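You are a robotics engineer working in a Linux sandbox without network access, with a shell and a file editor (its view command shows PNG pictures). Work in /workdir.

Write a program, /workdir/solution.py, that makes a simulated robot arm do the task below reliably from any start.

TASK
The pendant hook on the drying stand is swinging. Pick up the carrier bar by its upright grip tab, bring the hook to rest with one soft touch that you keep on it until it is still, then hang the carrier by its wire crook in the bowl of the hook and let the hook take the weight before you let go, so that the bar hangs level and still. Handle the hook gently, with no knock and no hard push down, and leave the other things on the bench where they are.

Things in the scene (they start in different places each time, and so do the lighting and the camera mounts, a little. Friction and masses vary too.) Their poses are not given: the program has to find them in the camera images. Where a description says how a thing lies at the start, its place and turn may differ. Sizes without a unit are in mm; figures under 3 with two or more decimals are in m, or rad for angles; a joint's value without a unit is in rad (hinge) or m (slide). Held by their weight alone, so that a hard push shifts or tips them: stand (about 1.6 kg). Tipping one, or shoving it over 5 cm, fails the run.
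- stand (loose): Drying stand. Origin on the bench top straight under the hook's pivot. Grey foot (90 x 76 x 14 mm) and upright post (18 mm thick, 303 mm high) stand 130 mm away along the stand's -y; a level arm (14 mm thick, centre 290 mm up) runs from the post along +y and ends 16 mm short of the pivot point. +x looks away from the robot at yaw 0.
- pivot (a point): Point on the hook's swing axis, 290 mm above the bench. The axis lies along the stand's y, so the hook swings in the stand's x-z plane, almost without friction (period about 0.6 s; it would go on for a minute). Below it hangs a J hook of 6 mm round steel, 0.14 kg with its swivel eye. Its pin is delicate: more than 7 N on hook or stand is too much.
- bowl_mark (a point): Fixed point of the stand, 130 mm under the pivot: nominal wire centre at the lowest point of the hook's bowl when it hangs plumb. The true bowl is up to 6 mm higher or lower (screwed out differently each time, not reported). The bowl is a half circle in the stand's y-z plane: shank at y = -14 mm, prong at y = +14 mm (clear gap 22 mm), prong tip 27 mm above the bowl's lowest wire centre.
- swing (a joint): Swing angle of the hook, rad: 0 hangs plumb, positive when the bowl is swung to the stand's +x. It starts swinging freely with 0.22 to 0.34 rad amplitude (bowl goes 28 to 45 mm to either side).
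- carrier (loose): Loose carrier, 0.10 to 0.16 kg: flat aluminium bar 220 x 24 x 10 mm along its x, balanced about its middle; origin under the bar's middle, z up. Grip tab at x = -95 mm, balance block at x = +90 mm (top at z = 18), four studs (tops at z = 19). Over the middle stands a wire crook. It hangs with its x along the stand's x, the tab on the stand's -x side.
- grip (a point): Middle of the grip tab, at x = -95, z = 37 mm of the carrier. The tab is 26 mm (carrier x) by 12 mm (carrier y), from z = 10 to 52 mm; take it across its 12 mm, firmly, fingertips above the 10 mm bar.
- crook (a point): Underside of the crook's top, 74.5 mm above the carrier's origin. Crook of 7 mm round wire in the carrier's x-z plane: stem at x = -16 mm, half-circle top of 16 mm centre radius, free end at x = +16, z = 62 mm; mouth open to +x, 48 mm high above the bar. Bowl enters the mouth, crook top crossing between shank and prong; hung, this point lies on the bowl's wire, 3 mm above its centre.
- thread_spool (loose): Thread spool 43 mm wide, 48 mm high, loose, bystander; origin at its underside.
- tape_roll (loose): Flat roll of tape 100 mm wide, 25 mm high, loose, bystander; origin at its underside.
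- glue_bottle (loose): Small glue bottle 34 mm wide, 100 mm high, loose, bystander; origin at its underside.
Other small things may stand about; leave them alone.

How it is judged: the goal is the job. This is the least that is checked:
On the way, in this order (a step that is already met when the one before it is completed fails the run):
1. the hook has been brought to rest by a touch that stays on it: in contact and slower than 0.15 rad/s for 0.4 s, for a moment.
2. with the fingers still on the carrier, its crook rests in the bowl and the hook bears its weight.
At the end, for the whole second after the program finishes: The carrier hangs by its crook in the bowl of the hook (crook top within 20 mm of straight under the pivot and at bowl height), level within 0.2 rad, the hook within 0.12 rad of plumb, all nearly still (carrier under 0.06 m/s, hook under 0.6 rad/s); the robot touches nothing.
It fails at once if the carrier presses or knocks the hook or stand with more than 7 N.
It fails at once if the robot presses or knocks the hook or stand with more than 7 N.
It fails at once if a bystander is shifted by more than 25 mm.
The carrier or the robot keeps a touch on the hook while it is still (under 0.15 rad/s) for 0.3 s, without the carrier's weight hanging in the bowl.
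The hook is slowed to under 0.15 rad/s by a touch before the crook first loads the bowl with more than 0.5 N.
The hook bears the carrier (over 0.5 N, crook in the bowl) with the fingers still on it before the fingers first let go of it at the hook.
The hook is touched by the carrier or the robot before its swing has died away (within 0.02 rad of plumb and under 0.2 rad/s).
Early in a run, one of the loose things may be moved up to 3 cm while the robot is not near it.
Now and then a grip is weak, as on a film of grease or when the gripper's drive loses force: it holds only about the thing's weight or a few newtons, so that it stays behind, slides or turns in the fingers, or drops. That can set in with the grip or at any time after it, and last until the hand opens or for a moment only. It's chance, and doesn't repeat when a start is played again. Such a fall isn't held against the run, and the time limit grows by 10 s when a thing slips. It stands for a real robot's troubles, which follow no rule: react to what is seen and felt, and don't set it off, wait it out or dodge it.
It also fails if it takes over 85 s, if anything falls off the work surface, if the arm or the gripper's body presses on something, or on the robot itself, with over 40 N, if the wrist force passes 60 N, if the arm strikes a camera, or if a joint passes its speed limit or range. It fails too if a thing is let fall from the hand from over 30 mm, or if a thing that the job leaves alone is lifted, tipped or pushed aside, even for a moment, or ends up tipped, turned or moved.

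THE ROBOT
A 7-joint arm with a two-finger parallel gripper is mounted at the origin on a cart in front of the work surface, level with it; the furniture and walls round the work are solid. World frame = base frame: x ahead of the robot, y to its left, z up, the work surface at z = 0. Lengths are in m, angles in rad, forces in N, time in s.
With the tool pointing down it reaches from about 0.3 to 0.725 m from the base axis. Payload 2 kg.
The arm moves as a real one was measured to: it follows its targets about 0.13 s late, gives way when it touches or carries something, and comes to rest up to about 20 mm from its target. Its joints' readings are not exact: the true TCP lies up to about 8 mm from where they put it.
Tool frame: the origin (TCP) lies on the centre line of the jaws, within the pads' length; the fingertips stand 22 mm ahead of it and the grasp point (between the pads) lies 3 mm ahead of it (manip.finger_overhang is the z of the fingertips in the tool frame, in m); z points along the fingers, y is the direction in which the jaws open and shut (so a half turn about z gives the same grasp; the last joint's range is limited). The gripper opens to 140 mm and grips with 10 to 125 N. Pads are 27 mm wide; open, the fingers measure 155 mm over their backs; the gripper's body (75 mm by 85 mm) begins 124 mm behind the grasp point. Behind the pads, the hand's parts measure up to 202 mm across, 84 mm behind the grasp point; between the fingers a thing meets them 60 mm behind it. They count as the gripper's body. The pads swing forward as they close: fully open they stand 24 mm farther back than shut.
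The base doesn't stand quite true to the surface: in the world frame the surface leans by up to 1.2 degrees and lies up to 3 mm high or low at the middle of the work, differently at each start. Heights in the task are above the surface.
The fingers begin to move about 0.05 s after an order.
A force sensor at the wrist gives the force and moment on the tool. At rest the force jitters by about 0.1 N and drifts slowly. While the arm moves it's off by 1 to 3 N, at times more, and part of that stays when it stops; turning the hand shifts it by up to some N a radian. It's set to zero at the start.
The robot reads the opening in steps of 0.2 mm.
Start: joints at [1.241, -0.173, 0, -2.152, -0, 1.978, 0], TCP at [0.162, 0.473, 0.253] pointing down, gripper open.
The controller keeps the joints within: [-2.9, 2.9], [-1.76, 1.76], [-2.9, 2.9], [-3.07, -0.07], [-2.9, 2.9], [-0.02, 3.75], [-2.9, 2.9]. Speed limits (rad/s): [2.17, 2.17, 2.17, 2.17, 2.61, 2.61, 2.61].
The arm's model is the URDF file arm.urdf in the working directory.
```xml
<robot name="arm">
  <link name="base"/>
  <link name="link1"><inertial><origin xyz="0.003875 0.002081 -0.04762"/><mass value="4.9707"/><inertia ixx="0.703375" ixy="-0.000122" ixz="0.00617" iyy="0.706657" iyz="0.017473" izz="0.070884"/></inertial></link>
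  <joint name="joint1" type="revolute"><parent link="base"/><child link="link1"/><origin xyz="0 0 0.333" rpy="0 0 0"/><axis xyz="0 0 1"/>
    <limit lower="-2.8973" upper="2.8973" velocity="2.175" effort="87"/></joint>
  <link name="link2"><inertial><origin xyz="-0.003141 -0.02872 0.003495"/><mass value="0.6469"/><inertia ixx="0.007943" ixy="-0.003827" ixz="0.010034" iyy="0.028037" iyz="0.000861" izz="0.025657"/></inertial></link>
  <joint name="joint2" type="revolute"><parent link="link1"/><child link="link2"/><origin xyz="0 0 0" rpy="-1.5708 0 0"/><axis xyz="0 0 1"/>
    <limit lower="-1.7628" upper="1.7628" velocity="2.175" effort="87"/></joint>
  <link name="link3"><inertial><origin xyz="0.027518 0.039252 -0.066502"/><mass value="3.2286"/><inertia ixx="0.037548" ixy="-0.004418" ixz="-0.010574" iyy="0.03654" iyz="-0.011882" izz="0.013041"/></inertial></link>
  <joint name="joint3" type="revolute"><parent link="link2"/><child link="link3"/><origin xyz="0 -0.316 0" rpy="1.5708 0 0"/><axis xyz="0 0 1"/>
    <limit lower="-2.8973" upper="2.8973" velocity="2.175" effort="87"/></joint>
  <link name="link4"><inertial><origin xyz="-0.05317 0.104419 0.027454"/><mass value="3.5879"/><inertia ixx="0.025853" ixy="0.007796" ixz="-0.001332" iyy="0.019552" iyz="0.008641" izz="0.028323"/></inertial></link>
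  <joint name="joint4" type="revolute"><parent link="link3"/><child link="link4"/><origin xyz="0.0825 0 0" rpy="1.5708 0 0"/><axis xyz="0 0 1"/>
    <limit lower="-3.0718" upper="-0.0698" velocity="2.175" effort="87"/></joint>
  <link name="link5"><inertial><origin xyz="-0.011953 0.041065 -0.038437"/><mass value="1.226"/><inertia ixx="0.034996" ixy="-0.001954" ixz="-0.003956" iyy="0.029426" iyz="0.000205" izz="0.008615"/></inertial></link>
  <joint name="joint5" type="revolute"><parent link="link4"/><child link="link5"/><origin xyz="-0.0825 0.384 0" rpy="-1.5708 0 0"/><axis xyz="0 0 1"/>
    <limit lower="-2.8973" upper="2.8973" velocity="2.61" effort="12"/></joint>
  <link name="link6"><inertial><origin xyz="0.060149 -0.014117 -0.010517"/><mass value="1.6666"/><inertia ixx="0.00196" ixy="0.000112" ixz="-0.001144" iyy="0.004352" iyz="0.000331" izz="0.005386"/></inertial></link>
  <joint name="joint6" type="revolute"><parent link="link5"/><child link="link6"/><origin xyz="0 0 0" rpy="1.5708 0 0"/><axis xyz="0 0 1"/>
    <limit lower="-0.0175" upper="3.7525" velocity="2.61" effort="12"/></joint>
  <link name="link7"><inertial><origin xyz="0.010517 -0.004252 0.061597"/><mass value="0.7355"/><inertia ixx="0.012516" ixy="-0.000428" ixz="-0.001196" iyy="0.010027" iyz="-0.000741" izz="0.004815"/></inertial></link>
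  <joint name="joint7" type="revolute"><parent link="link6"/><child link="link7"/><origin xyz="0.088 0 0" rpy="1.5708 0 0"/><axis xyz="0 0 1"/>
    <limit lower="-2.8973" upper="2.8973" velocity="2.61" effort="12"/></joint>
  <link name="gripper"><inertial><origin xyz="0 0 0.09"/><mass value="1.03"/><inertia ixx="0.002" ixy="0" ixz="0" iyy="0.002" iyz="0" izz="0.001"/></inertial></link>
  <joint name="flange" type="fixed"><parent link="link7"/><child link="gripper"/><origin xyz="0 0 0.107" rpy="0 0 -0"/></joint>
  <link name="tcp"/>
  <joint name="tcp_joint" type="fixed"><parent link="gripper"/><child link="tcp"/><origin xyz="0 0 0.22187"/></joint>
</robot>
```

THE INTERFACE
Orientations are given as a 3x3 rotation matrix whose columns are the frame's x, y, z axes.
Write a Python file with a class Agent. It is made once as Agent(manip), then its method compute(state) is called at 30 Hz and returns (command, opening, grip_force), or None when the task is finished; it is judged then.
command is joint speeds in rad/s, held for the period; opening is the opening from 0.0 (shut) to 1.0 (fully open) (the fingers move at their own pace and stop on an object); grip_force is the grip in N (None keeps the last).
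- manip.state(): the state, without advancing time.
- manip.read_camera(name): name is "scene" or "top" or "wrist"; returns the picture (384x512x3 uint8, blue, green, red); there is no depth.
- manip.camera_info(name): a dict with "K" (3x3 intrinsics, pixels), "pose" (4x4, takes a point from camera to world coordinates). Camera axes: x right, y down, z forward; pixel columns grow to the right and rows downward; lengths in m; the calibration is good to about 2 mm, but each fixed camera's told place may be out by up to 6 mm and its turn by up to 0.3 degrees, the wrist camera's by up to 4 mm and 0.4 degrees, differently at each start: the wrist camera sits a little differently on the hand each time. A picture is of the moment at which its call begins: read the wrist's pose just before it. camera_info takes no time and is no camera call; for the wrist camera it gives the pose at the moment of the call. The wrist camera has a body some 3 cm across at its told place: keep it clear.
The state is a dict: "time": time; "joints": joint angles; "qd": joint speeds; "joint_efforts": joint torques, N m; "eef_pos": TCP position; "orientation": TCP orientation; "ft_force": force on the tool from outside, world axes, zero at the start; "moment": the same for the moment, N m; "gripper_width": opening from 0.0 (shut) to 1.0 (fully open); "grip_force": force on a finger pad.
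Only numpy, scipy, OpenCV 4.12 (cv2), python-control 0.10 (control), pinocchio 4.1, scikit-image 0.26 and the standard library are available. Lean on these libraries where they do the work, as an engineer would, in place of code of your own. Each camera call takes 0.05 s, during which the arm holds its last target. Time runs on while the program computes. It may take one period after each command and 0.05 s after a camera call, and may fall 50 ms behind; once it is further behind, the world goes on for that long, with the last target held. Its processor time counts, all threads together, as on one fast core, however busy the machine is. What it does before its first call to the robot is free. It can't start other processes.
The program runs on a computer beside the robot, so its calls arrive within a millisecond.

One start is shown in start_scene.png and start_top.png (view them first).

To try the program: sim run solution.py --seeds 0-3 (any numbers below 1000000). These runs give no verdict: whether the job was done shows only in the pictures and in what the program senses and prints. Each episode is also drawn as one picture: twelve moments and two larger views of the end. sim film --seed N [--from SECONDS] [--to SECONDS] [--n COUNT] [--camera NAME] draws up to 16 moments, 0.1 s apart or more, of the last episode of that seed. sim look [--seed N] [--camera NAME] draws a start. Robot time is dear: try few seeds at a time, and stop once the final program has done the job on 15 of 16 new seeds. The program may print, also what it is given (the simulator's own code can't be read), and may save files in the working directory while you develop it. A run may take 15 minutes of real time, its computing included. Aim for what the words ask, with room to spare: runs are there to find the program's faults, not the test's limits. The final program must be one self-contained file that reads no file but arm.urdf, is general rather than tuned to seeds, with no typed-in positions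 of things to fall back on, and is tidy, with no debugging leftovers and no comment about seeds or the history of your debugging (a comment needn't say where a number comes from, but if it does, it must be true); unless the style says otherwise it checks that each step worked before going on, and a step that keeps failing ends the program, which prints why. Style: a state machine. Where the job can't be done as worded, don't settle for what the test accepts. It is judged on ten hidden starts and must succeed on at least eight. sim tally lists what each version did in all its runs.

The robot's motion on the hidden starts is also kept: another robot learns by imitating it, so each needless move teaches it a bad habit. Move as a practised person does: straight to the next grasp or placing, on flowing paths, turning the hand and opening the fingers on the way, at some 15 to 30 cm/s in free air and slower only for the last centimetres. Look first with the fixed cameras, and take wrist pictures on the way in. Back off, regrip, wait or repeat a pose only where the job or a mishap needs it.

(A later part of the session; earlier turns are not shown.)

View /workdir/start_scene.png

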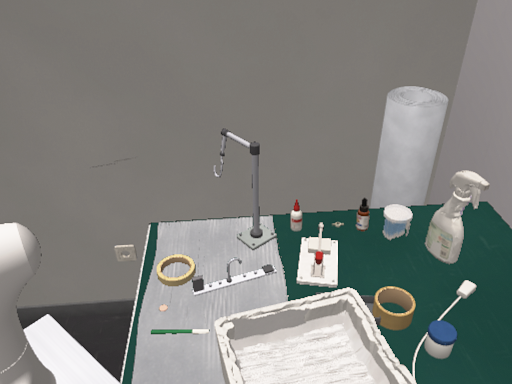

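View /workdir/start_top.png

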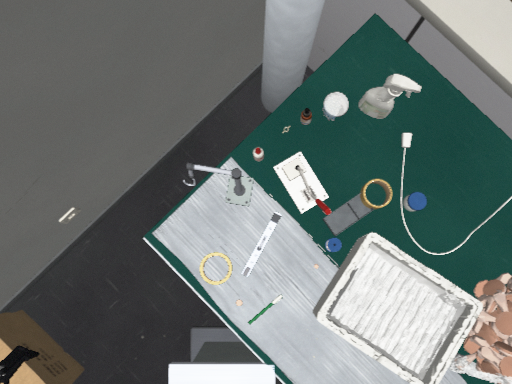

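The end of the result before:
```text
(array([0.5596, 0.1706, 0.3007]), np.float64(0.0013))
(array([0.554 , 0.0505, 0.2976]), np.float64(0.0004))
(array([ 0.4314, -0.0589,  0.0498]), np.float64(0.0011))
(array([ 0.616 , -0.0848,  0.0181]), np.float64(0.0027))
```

```bash
cd /workdir; cat > dev/survey.py <<'E'
import numpy as np, pickle, pinocchio as pin
def Rt(yaw,tilt=0):
    return pin.rpy.rpyToMatrix(0,0,yaw)@pin.rpy.rpyToMatrix(0,-tilt,0)@np.diag([1.,-1,-1])
class Agent:
    def __init__(s,m):
        s.m=m; s.mod=pin.buildModelFromUrdf('/workdir/arm.urdf'); s.d=s.mod.createData(); s.f=s.mod.getFrameId('tcp')
        s.log=[]; s.pics=[]; s.g=s.run(); s.op=1.; s.q=None
    def ik(s,p,R):
        q=s.q.copy()
        for i in range(5):
            pin.framesForwardKinematics(s.mod,s.d,q); M=s.d.oMf[s.f]
            e=np.r_[p-M.translation,pin.log3(R@M.rotation.T)]
            J=pin.computeFrameJacobian(s.mod,s.d,q,s.f,pin.LOCAL_WORLD_ALIGNED)
            Ji=np.linalg.pinv(J); z=np.zeros(7); z[2]=-0.1*q[2]
            q+=Ji@e+(z-Ji@J@z)
        return q
    def move(s,x,T):
        x=np.array(x,float); x0=s.x.copy(); n=int(T*30)
        for i in range(1,n+1):
            u=i/n; s.x=x0+(x-x0)*(10*u**3-15*u**4+6*u**5); yield
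    def wait(s,T):
        for i in range(int(T*30)): yield
    def pic(s,tag,cams=('wrist',)):
        for c in cams:
            st=s.m.state(); s.pics.append((tag,c,st,s.m.camera_info(c),s.m.read_camera(c)))
    def run(s):
        A=('wrist','scene','top')
        s.pic('start',A)
        yield from s.move([.36,.2,.25,0,0],2); yield from s.wait(.6); s.pic('a',A)
        yield from s.move([.44,.17,.17,0,.5],2); yield from s.wait(.6)
        for i in range(4): s.pic('b'); yield; yield
        yield from s.move([.38,.1,.22,0,0],1.5)
        s.op=.4
        yield from s.move([.43,-.06,.2,-.14,.2],1.5); yield from s.wait(.5); s.pic('c',A)
        yield from s.move([.431,-.059,.1,-.14,0],1.5); yield from s.wait(.5); s.pic('d',A)
        yield from s.move([.431,-.059,.052,-.14,0],1); yield from s.wait(.5); s.pic('e',A)
        s.op=0; yield from s.wait(1.2); s.pic('f',A)
        yield from s.move([.431,-.059,.13,-.14,0],1); yield from s.wait(.7); s.pic('g',A)
        yield from s.move([.31,-.03,.13,-.05,0],1); 
        yield from s.move([.33,.18,.13,-.05,0],1.5); yield from s.wait(.7); s.pic('h',A)
        yield from s.move([.25,.18,.13,-.05,0],1.); yield from s.wait(.7)
        yield from s.move([.36,.175,.13,-.05,0],.6); yield from s.wait(1); s.pic('i',A)
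        yield from s.move([.34,.175,.13,-.05,0],1.5); yield from s.wait(.7)
        yield from s.move([.34,.175,.11,-.05,0],2); yield from s.wait(.7)
    def compute(s,st):
        if s.q is None:
            s.q=st['joints'].copy(); s.x=np.r_[st['eef_pos'],1.241,0]
        try: next(s.g)
        except StopIteration:
            pickle.dump((s.log,s.pics),open('/workdir/data/survey.pkl','wb')); return None
        q=s.ik(s.x[:3],Rt(*s.x[3:])); v=(q-s.q)*30; s.q=q
        s.log.append((st,q,s.x.copy()))
        return v,s.op,60.
E
sim run dev/survey.py --seeds 0; python3 -c "import matplotlib; print(matplotlib.__version__)"
```

```text
seed 0: ran (29.62 s)
  peaks (forces smoothed over 0.04 s; joint_speed as a share of its limit): {'wrist_N': 3.68, 'joint_speed': 0.37}
seed 0 drawn, picture: /workdir/pics/film_13_0.png
1 run
3.11.2
```

```bash
cd /workdir; cat > dev/v1.py <<'E'
import numpy as np,pickle,cv2,matplotlib.pyplot as plt
log,pics=pickle.load(open('data/survey.pkl','rb'))
w=[p for p in pics if p[1]=='wrist']
for p in w: cv2.putText(p[4],p[0],(3,15),0,.5,(0,255,255))
w=[w[i][4] for i in (1,2,3,6,7,8,9,10,11,12)]; w+= [w[0]*0]*2
cv2.imwrite('m.png',np.vstack([np.hstack(w[i*3:i*3+3]) for i in range(4)]))
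t=np.array([l[0]['time'] for l in log]); G=lambda k:np.array([l[0][k] for l in log])
q=np.array([l[1] for l in log]); x=np.array([l[2] for l in log])
f,a=plt.subplots(6,1,figsize=(18,16),sharex=True)
a[0].plot(t,x[:,:3]);a[0].plot(t,G('eef_pos'),'--')
a[1].plot(t,(G('eef_pos')-x[:,:3])*1e3);a[1].set_ylim(-30,30)
a[2].plot(t,G('joints')-q);a[2].set_ylim(-.05,.05);a[2].legend(range(1,8))
a[3].plot(t,G('ft_force'));a[4].plot(t,G('moment'));a[5].plot(t,G('gripper_width')*140);a[5].plot(t,G('grip_force'))
for b in a:b.grid()
plt.tight_layout();plt.savefig('p.png')
E
python3 dev/v1.py
```

View /workdir/m.png

View /workdir/p.png

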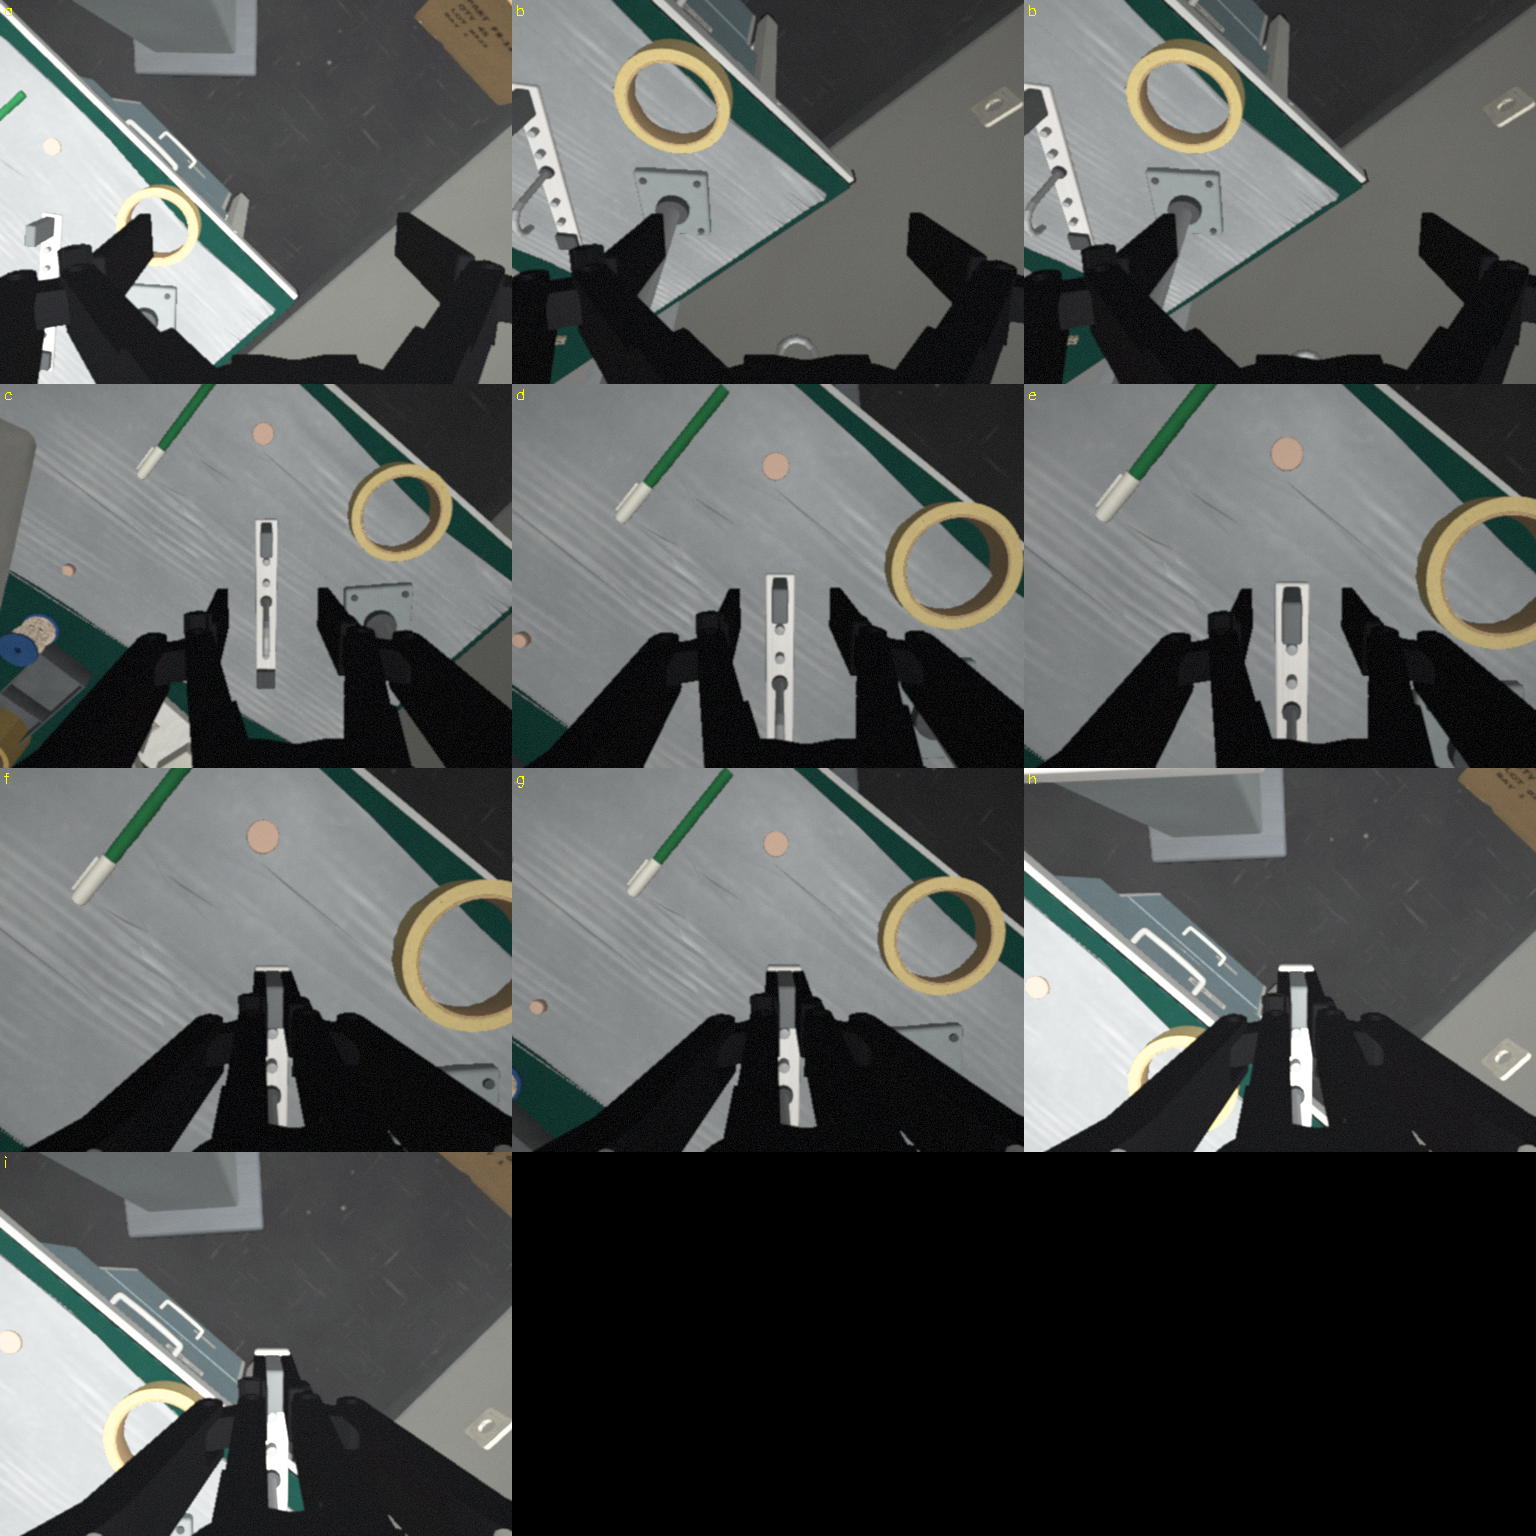

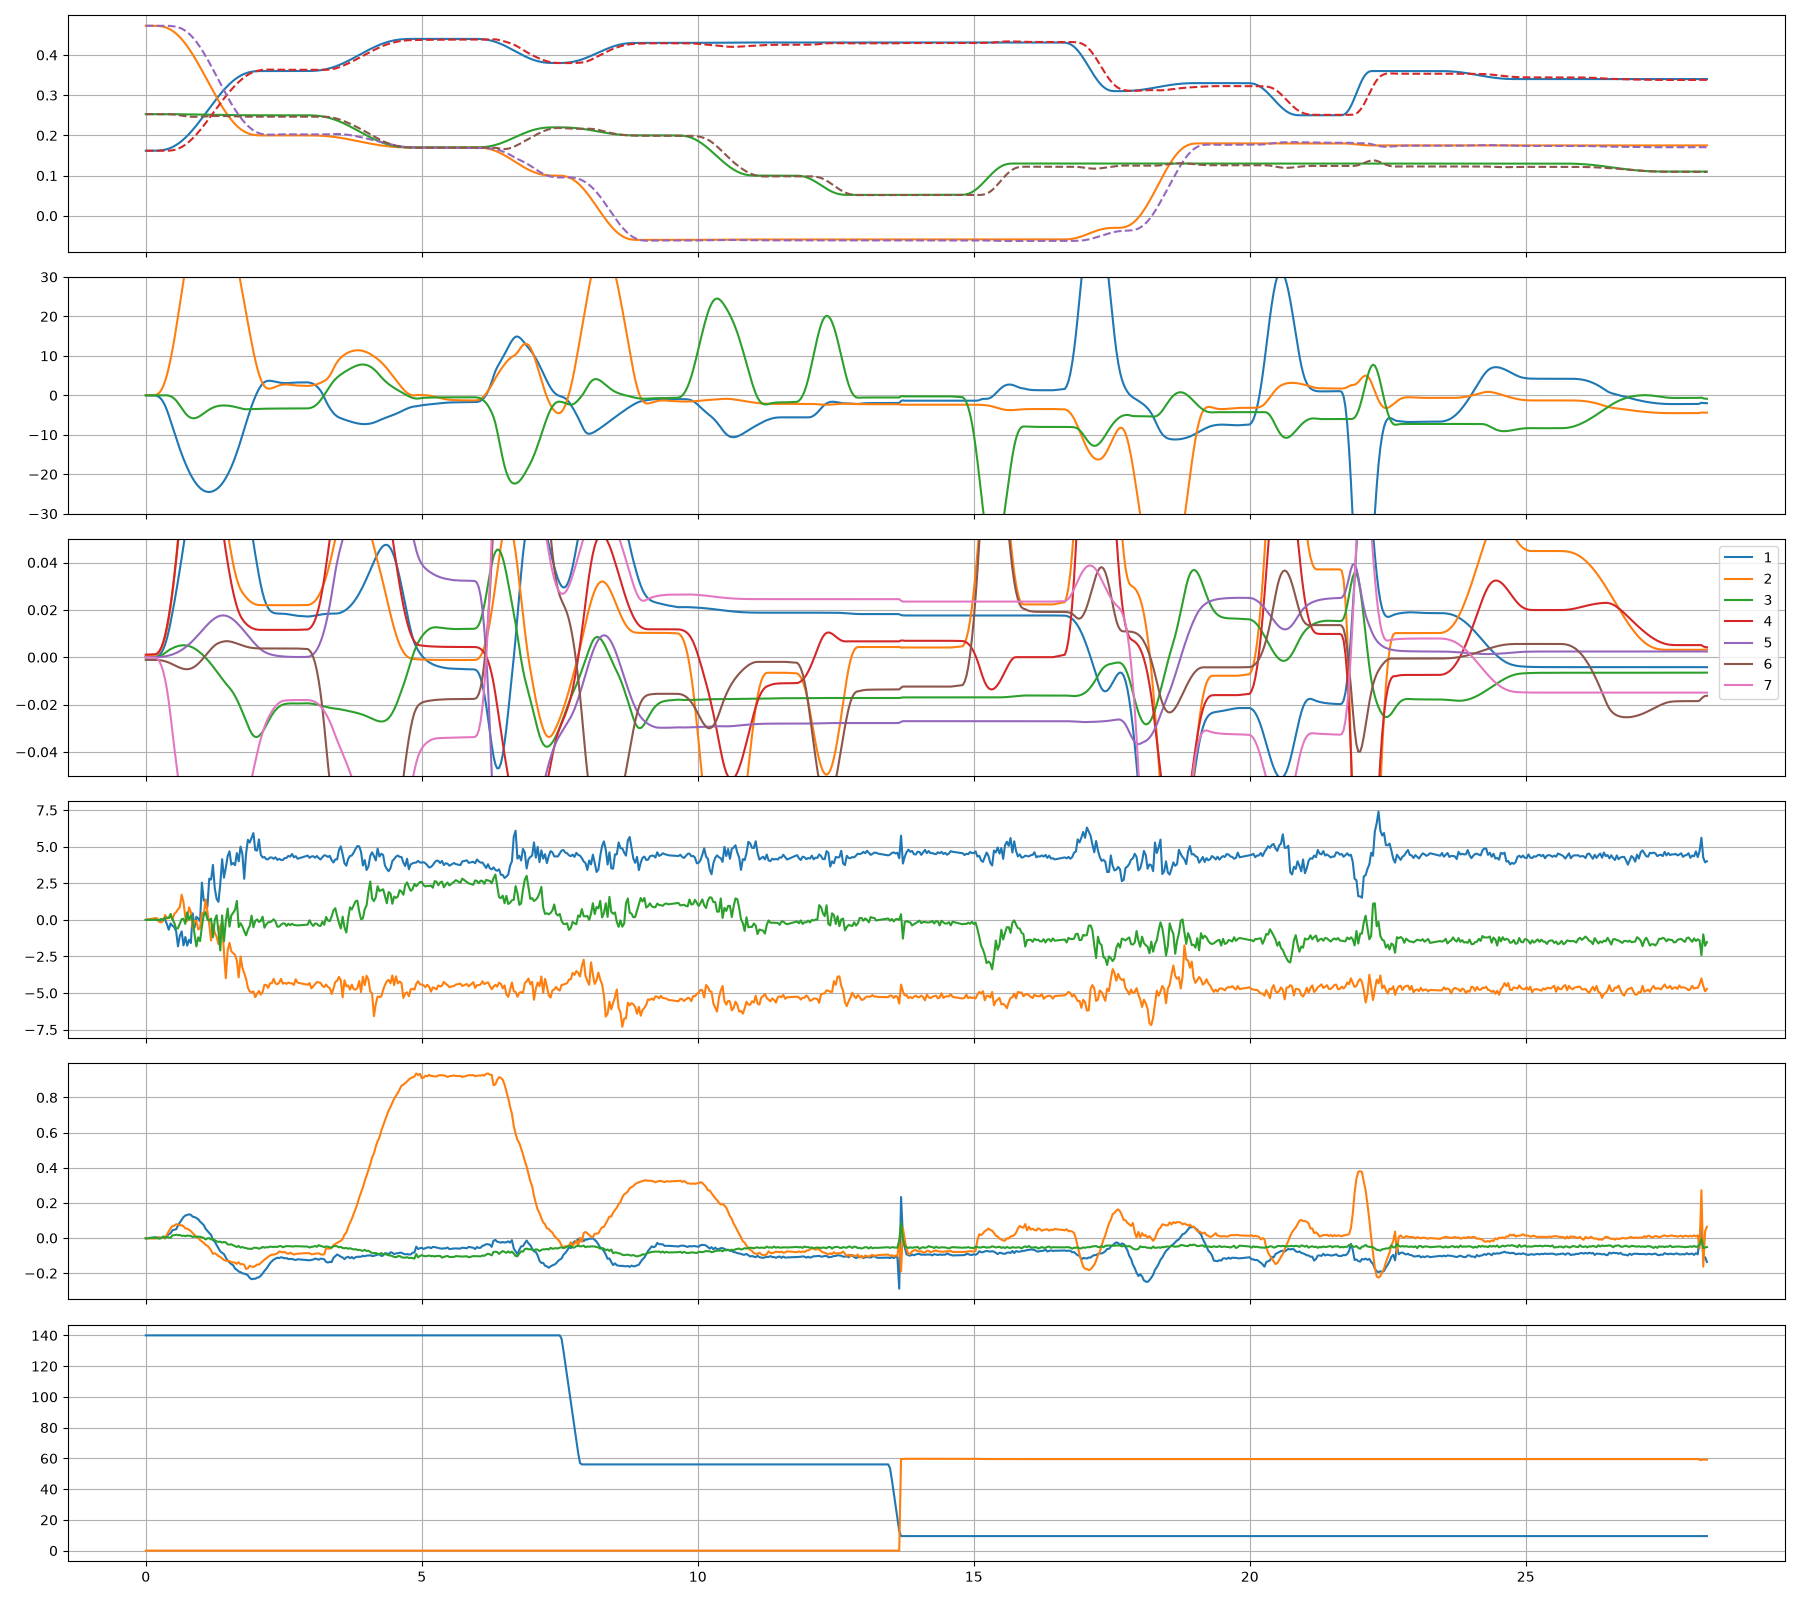

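```bash
cd /workdir; cat > dev/v2.py <<'E'
import numpy as np,pickle,cv2,matplotlib.pyplot as plt, pinocchio as pin
np.set_printoptions(precision=3,suppress=True,linewidth=150)
log,pics=pickle.load(open('data/survey.pkl','rb'))
rows=[]
for tag in 'ghi':
    a=[p for p in pics if p[0]==tag and p[1]=='scene'][0][4]; b=[p for p in pics if p[0]==tag and p[1]=='top'][0][4]
    rows.append(np.vstack([cv2.resize(a[80:300,60:280],None,fx=3,fy=3,interpolation=cv2.INTER_CUBIC),cv2.resize(b[160:380,100:320],None,fx=3,fy=3,interpolation=cv2.INTER_CUBIC)]))
cv2.imwrite('m.png',np.hstack(rows))
t=np.array([l[0]['time'] for l in log]); G=lambda k:np.array([l[0][k] for l in log])
qt=np.array([l[1] for l in log]); q=G('joints');qd=G('qd');tau=G('joint_efforts')
for i in range(-9,0): print(t[i].round(2),G('moment')[i],G('ft_force')[i],G('grip_force')[i],G('gripper_width')[i]*140)
m=pin.buildModelFromUrdf('arm.urdf');d=m.createData()
g=np.array([pin.computeGeneralizedGravity(m,d,x).copy() for x in q])
f,a=plt.subplots(7,1,figsize=(18,16),sharex=True)
for j in range(7):
    a[j].plot(t,tau[:,j]-g[:,j]);a[j].plot(t,(qt-q)[:,j]*20);a[j].plot(t,qd[:,j]*3);a[j].grid()
plt.tight_layout();plt.savefig('p.png')
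E
python3 dev/v2.py
```

View /workdir/m.png

View /workdir/p.png

```text
28.02 [-0.089  0.009 -0.051] [ 4.397 -4.507 -1.496] 59.550873041152954 9.453999999999999
28.05 [-0.096  0.015 -0.045] [ 4.345 -4.702 -1.263] 59.552820324897766 9.453999999999999
28.08 [-0.086  0.009 -0.051] [ 4.683 -4.642 -1.444] 59.551377296447754 9.453999999999999
28.12 [-0.093  0.015 -0.048] [ 4.289 -4.651 -1.329] 59.55156326293945 9.453999999999999
28.15 [ 0.007 -0.059 -0.038] [ 4.701 -4.397 -1.4  ] 59.091185331344604 9.453999999999999
28.18 [ 0.08   0.272 -0.004] [ 5.615 -4.001 -2.417] 58.92949104309082 9.453999999999999
28.22 [-0.112 -0.163 -0.057] [ 4.248 -4.524 -0.989] 59.28614616394043 9.453999999999999
28.25 [-0.109  0.038 -0.054] [ 3.931 -4.879 -1.773] 59.18508052825928 9.453999999999999
28.28 [-0.136  0.064 -0.051] [ 4.009 -4.723 -1.516] 59.18535768985748 9.453999999999999
```

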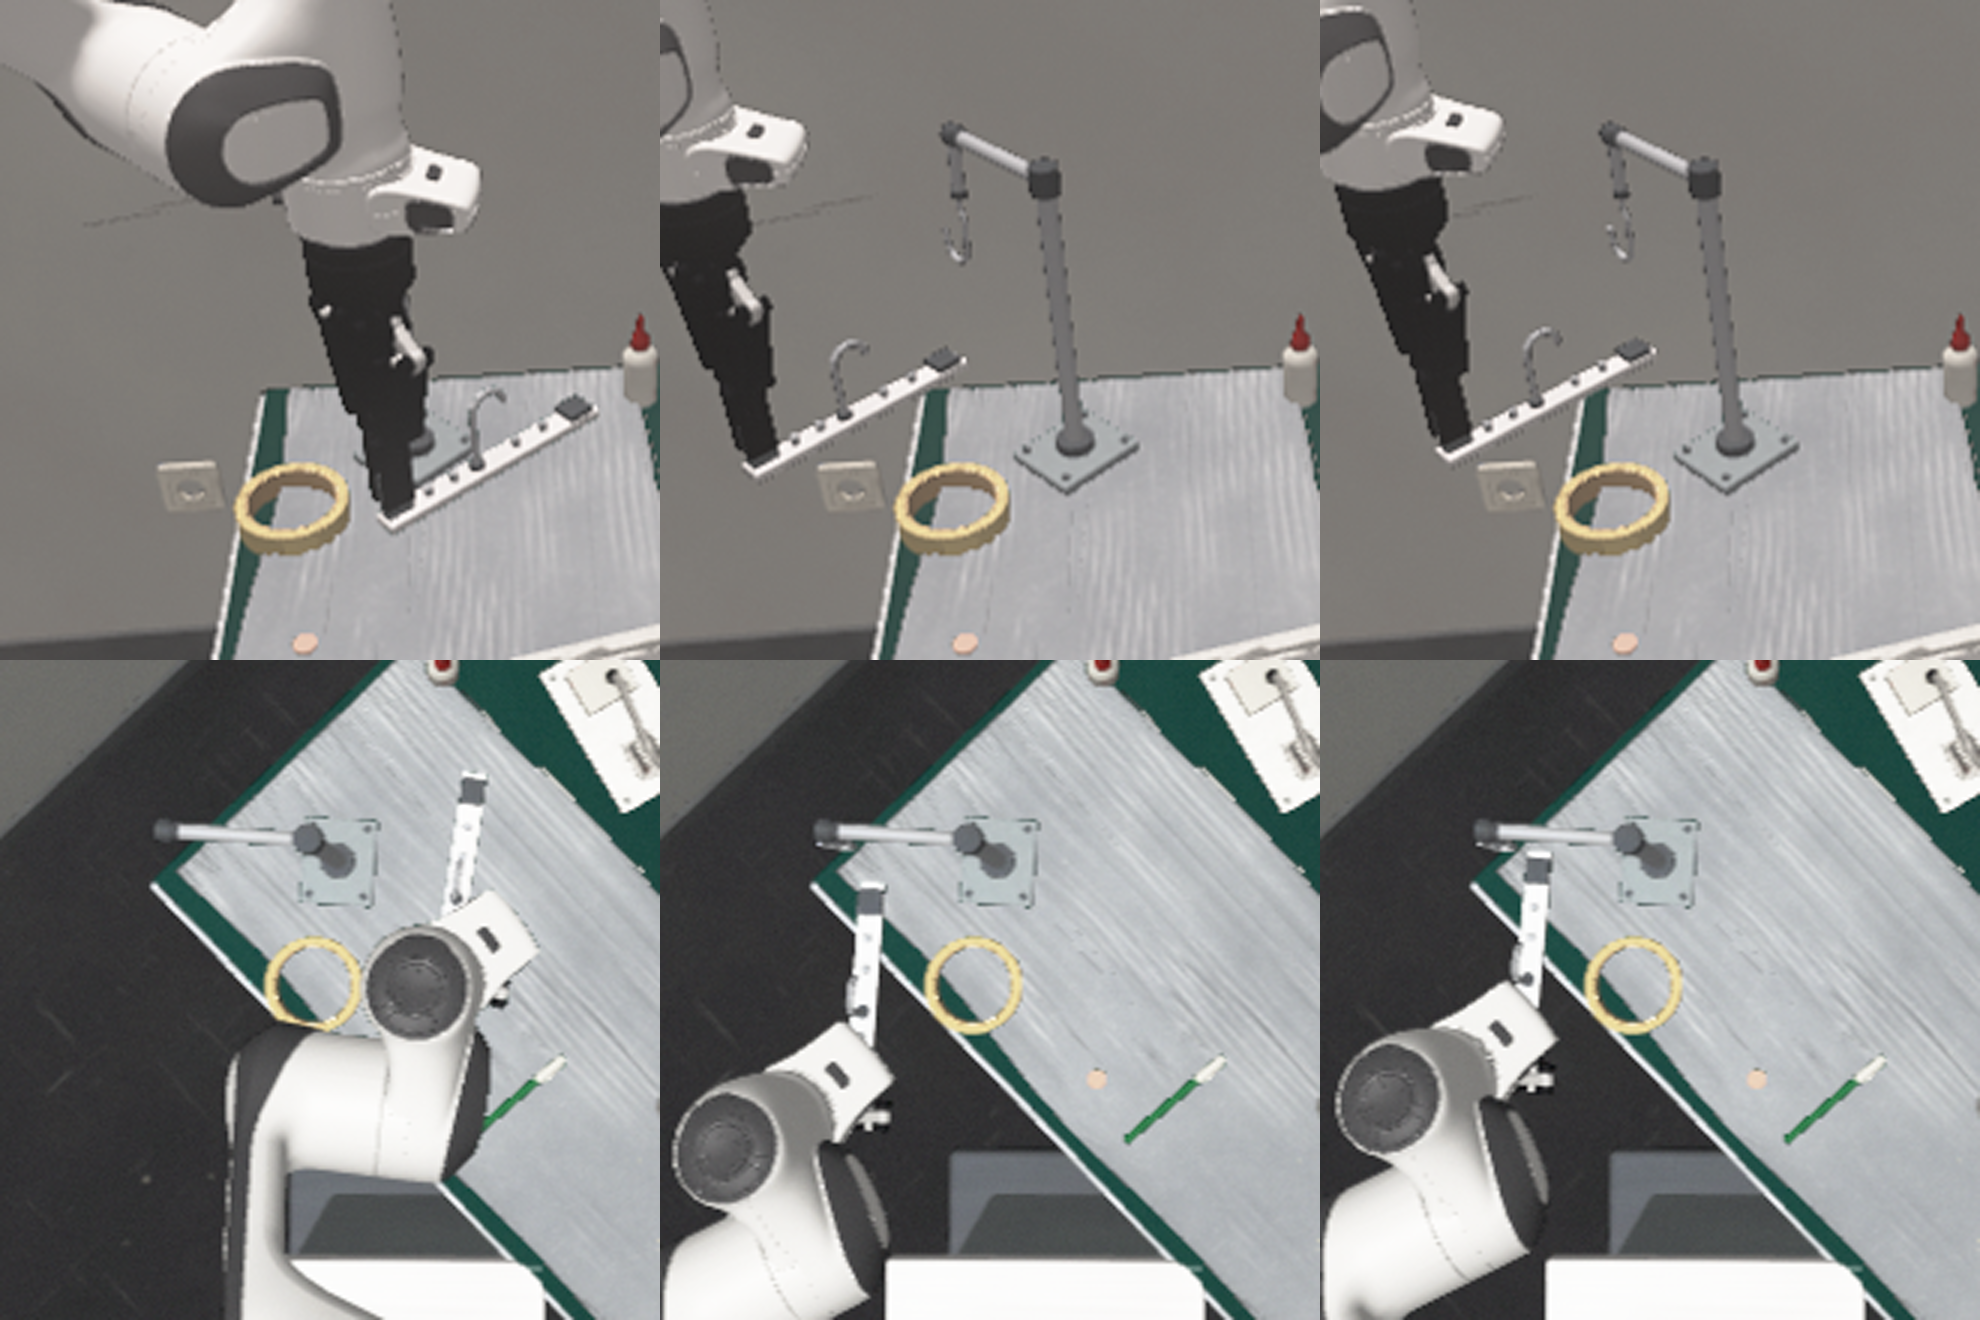

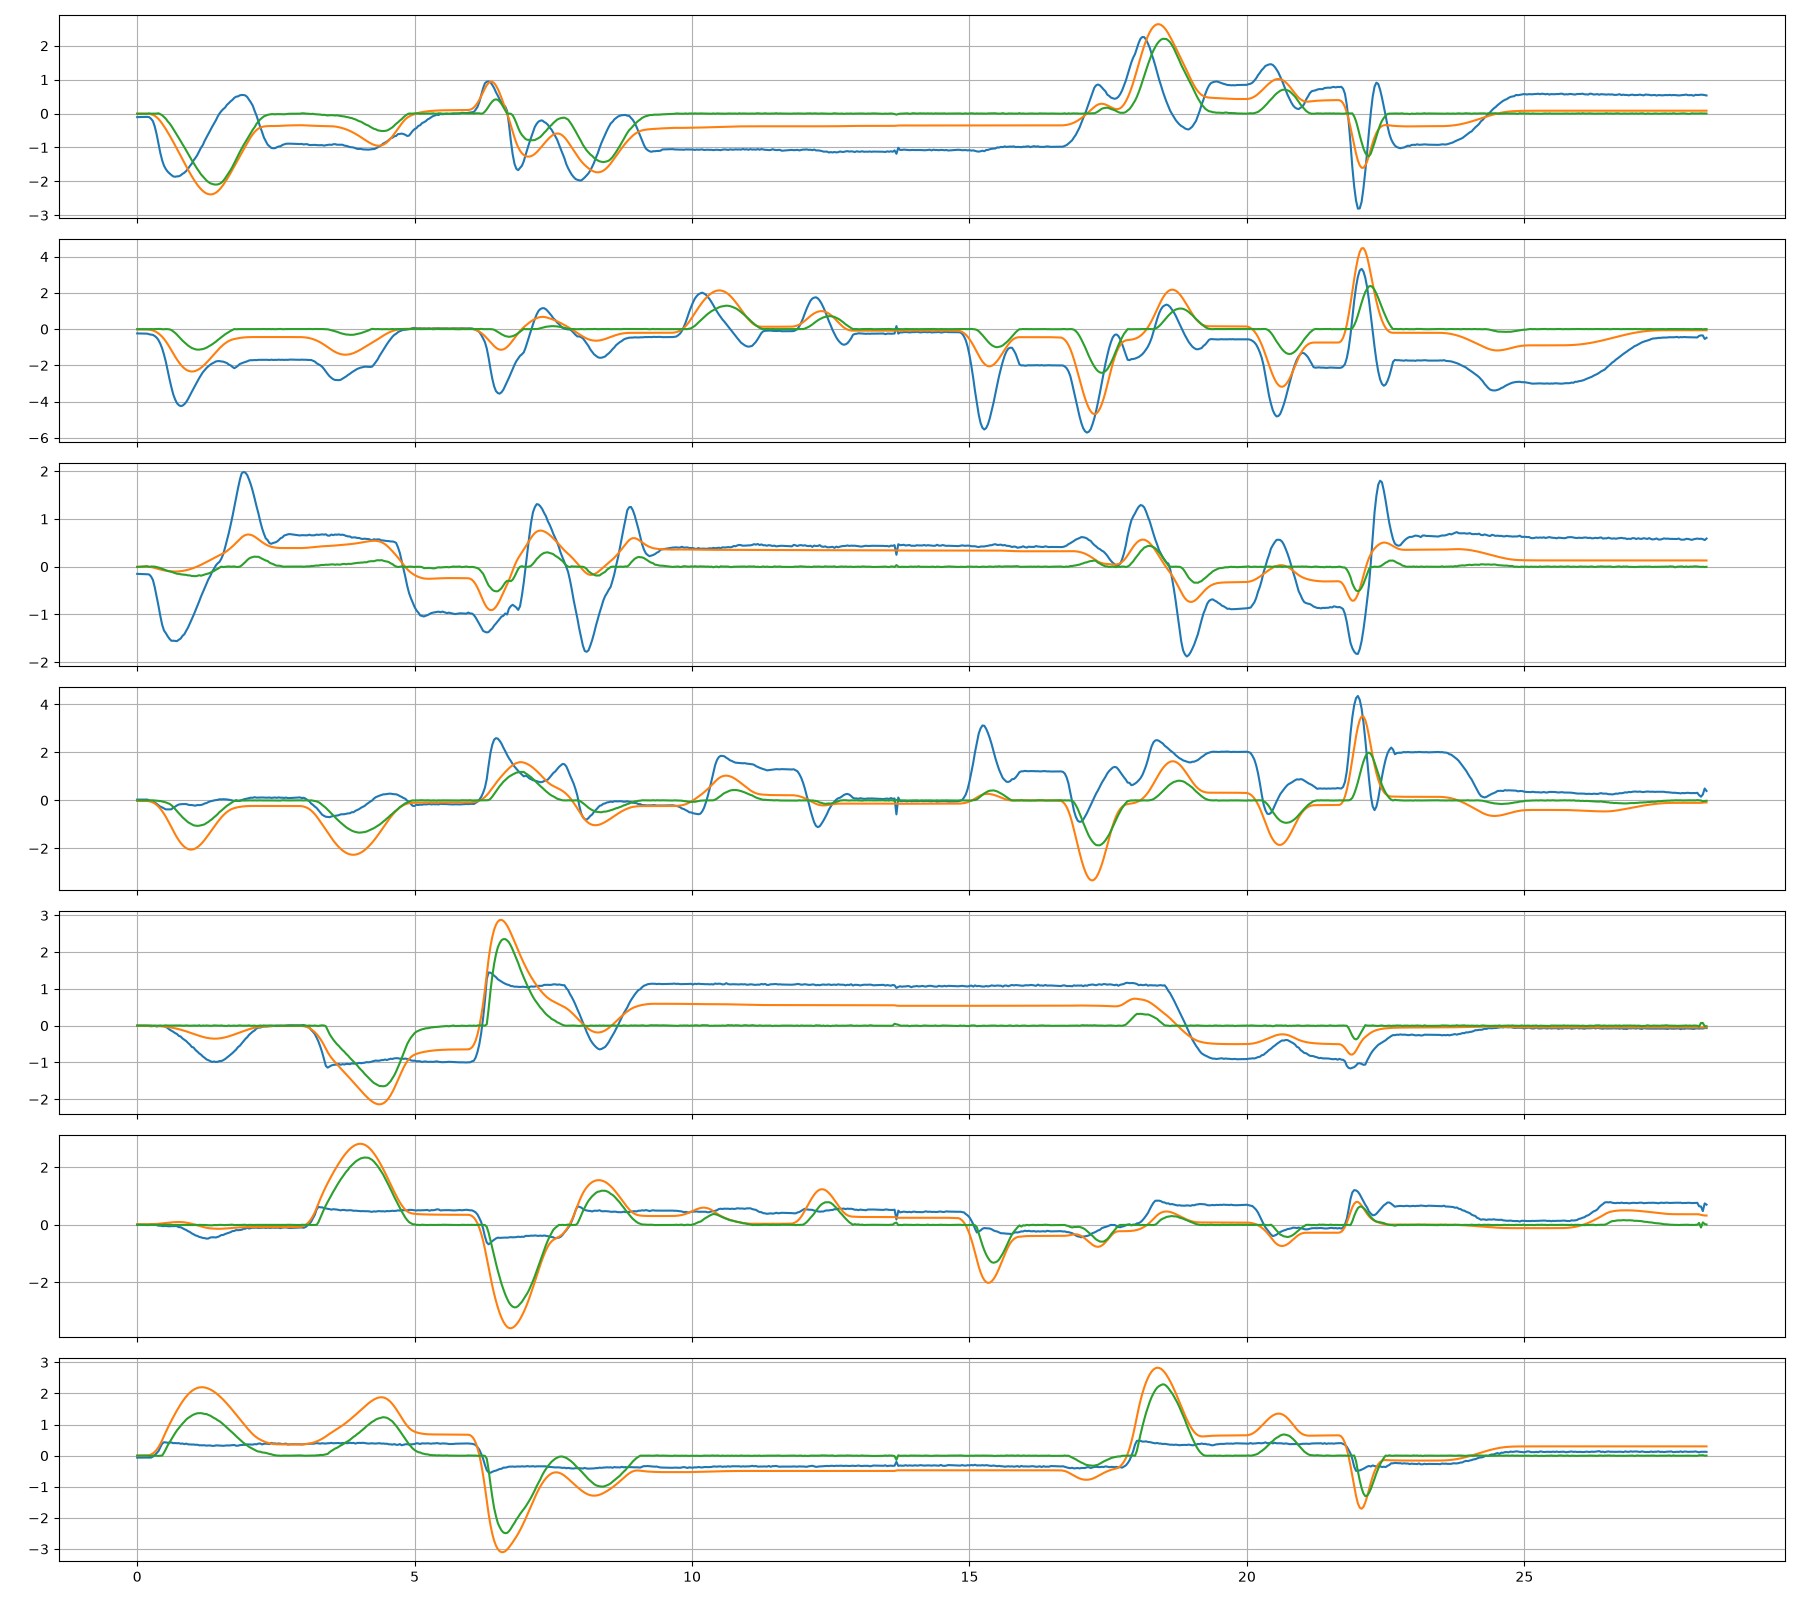

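```bash
cd /workdir; cat > dev/id.py <<'E'
import numpy as np,pickle, pinocchio as pin
from scipy.optimize import least_squares
np.set_printoptions(precision=3,suppress=True,linewidth=150)
log,pics=pickle.load(open('data/survey.pkl','rb'))
t=np.array([l[0]['time'] for l in log]); G=lambda k:np.array([l[0][k] for l in log])
qt=np.array([l[1] for l in log]); q=G('joints');qd=G('qd');tau=G('joint_efforts')
m=pin.buildModelFromUrdf('arm.urdf');d=m.createData();f=m.getFrameId('tcp')
g=np.array([pin.computeGeneralizedGravity(m,d,x).copy() for x in q])
J0=np.array([pin.computeFrameJacobian(m,d,x,f,pin.LOCAL_WORLD_ALIGNED).copy() for x in q])
R=G('orientation')
tt=np.c_[t,t+1/30-1e-6].ravel(); qq=np.stack([np.r_[qt[:1],qt[:-1]],qt],1).reshape(-1,7)
def mod(p):
    Kq,Dq=p[:7],p[7:14];kx,kr,dx,dr,dl,off=p[14:20]
    J=J0.copy(); r=-R[:,:,2]*off
    J[:,:3]+=np.cross(J0[:,3:],r[:,:,None],axis=1)
    e=np.stack([np.interp(t-dl,tt,qq[:,j]) for j in range(7)],1)-q
    w=np.einsum('nij,nj->ni',J,e)*np.r_[[kx]*3,[kr]*3]-np.einsum('nij,nj->ni',J,qd)*np.r_[[dx]*3,[dr]*3]
    return Kq*e-Dq*qd+np.einsum('nij,ni->nj',J,w)+p[20:27]
p0=np.r_[40,30,50,25,35,25,10,4,6,5,5,3,2,1,750,15,37,2,.02,.2,np.zeros(7)]
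r=least_squares(lambda p:(mod(p)-(tau-g)).ravel(),p0,x_scale='jac')
print(r.x,r.fun.reshape(-1,7).std(0))
qdd=np.gradient(qd,t,axis=0)
rn=np.array([pin.rnea(m,d,a,b,c).copy() for a,b,c in zip(q,qd,qdd)])
load=(t>15.2)[:,None]*np.einsum('nij,i->nj',J0,[0,0,1,0,-.095,0])
for j in range(7):
    k=abs(qd[:,j])>.03
    A=np.c_[np.sign(qd[:,j]),qd[:,j],qdd[:,j],np.ones(len(t))][k]; y=(tau-rn-1.25*load)[k,j]
    x=np.linalg.lstsq(A,y,rcond=None)[0]; print(j,x,(A@x-y).std().round(3))
E
python3 dev/id.py; sim film --seed 0 --from 27.9 --to 29.5 --n 6
```

View /workdir/pics/film_13_0.png

```text
[ 41.778  30.381  49.374  26.508  35.196  25.164  10.142   5.238   6.133   5.745   5.856   2.935   2.226   0.972 403.106  14.307  35.612   1.872
   0.025   0.227  -0.163   0.052  -0.296   0.066   0.003   0.011  -0.071] [0.046 0.094 0.04  0.057 0.022 0.037 0.013]
0 [ 0.895 -0.329  0.192 -0.033] 0.125
1 [ 1.478  0.043  0.336 -1.011] 0.111
2 [ 0.584  0.873  0.185 -0.116] 0.184
3 [ 0.828 -0.107  0.174  0.598] 0.107
4 [ 1.071 -0.045  0.041  0.064] 0.023
5 [ 0.474 -0.024  0.051  0.051] 0.059
6 [ 0.385 -0.018  0.036 -0.003] 0.019
picture: /workdir/pics/part_0_0.png
```

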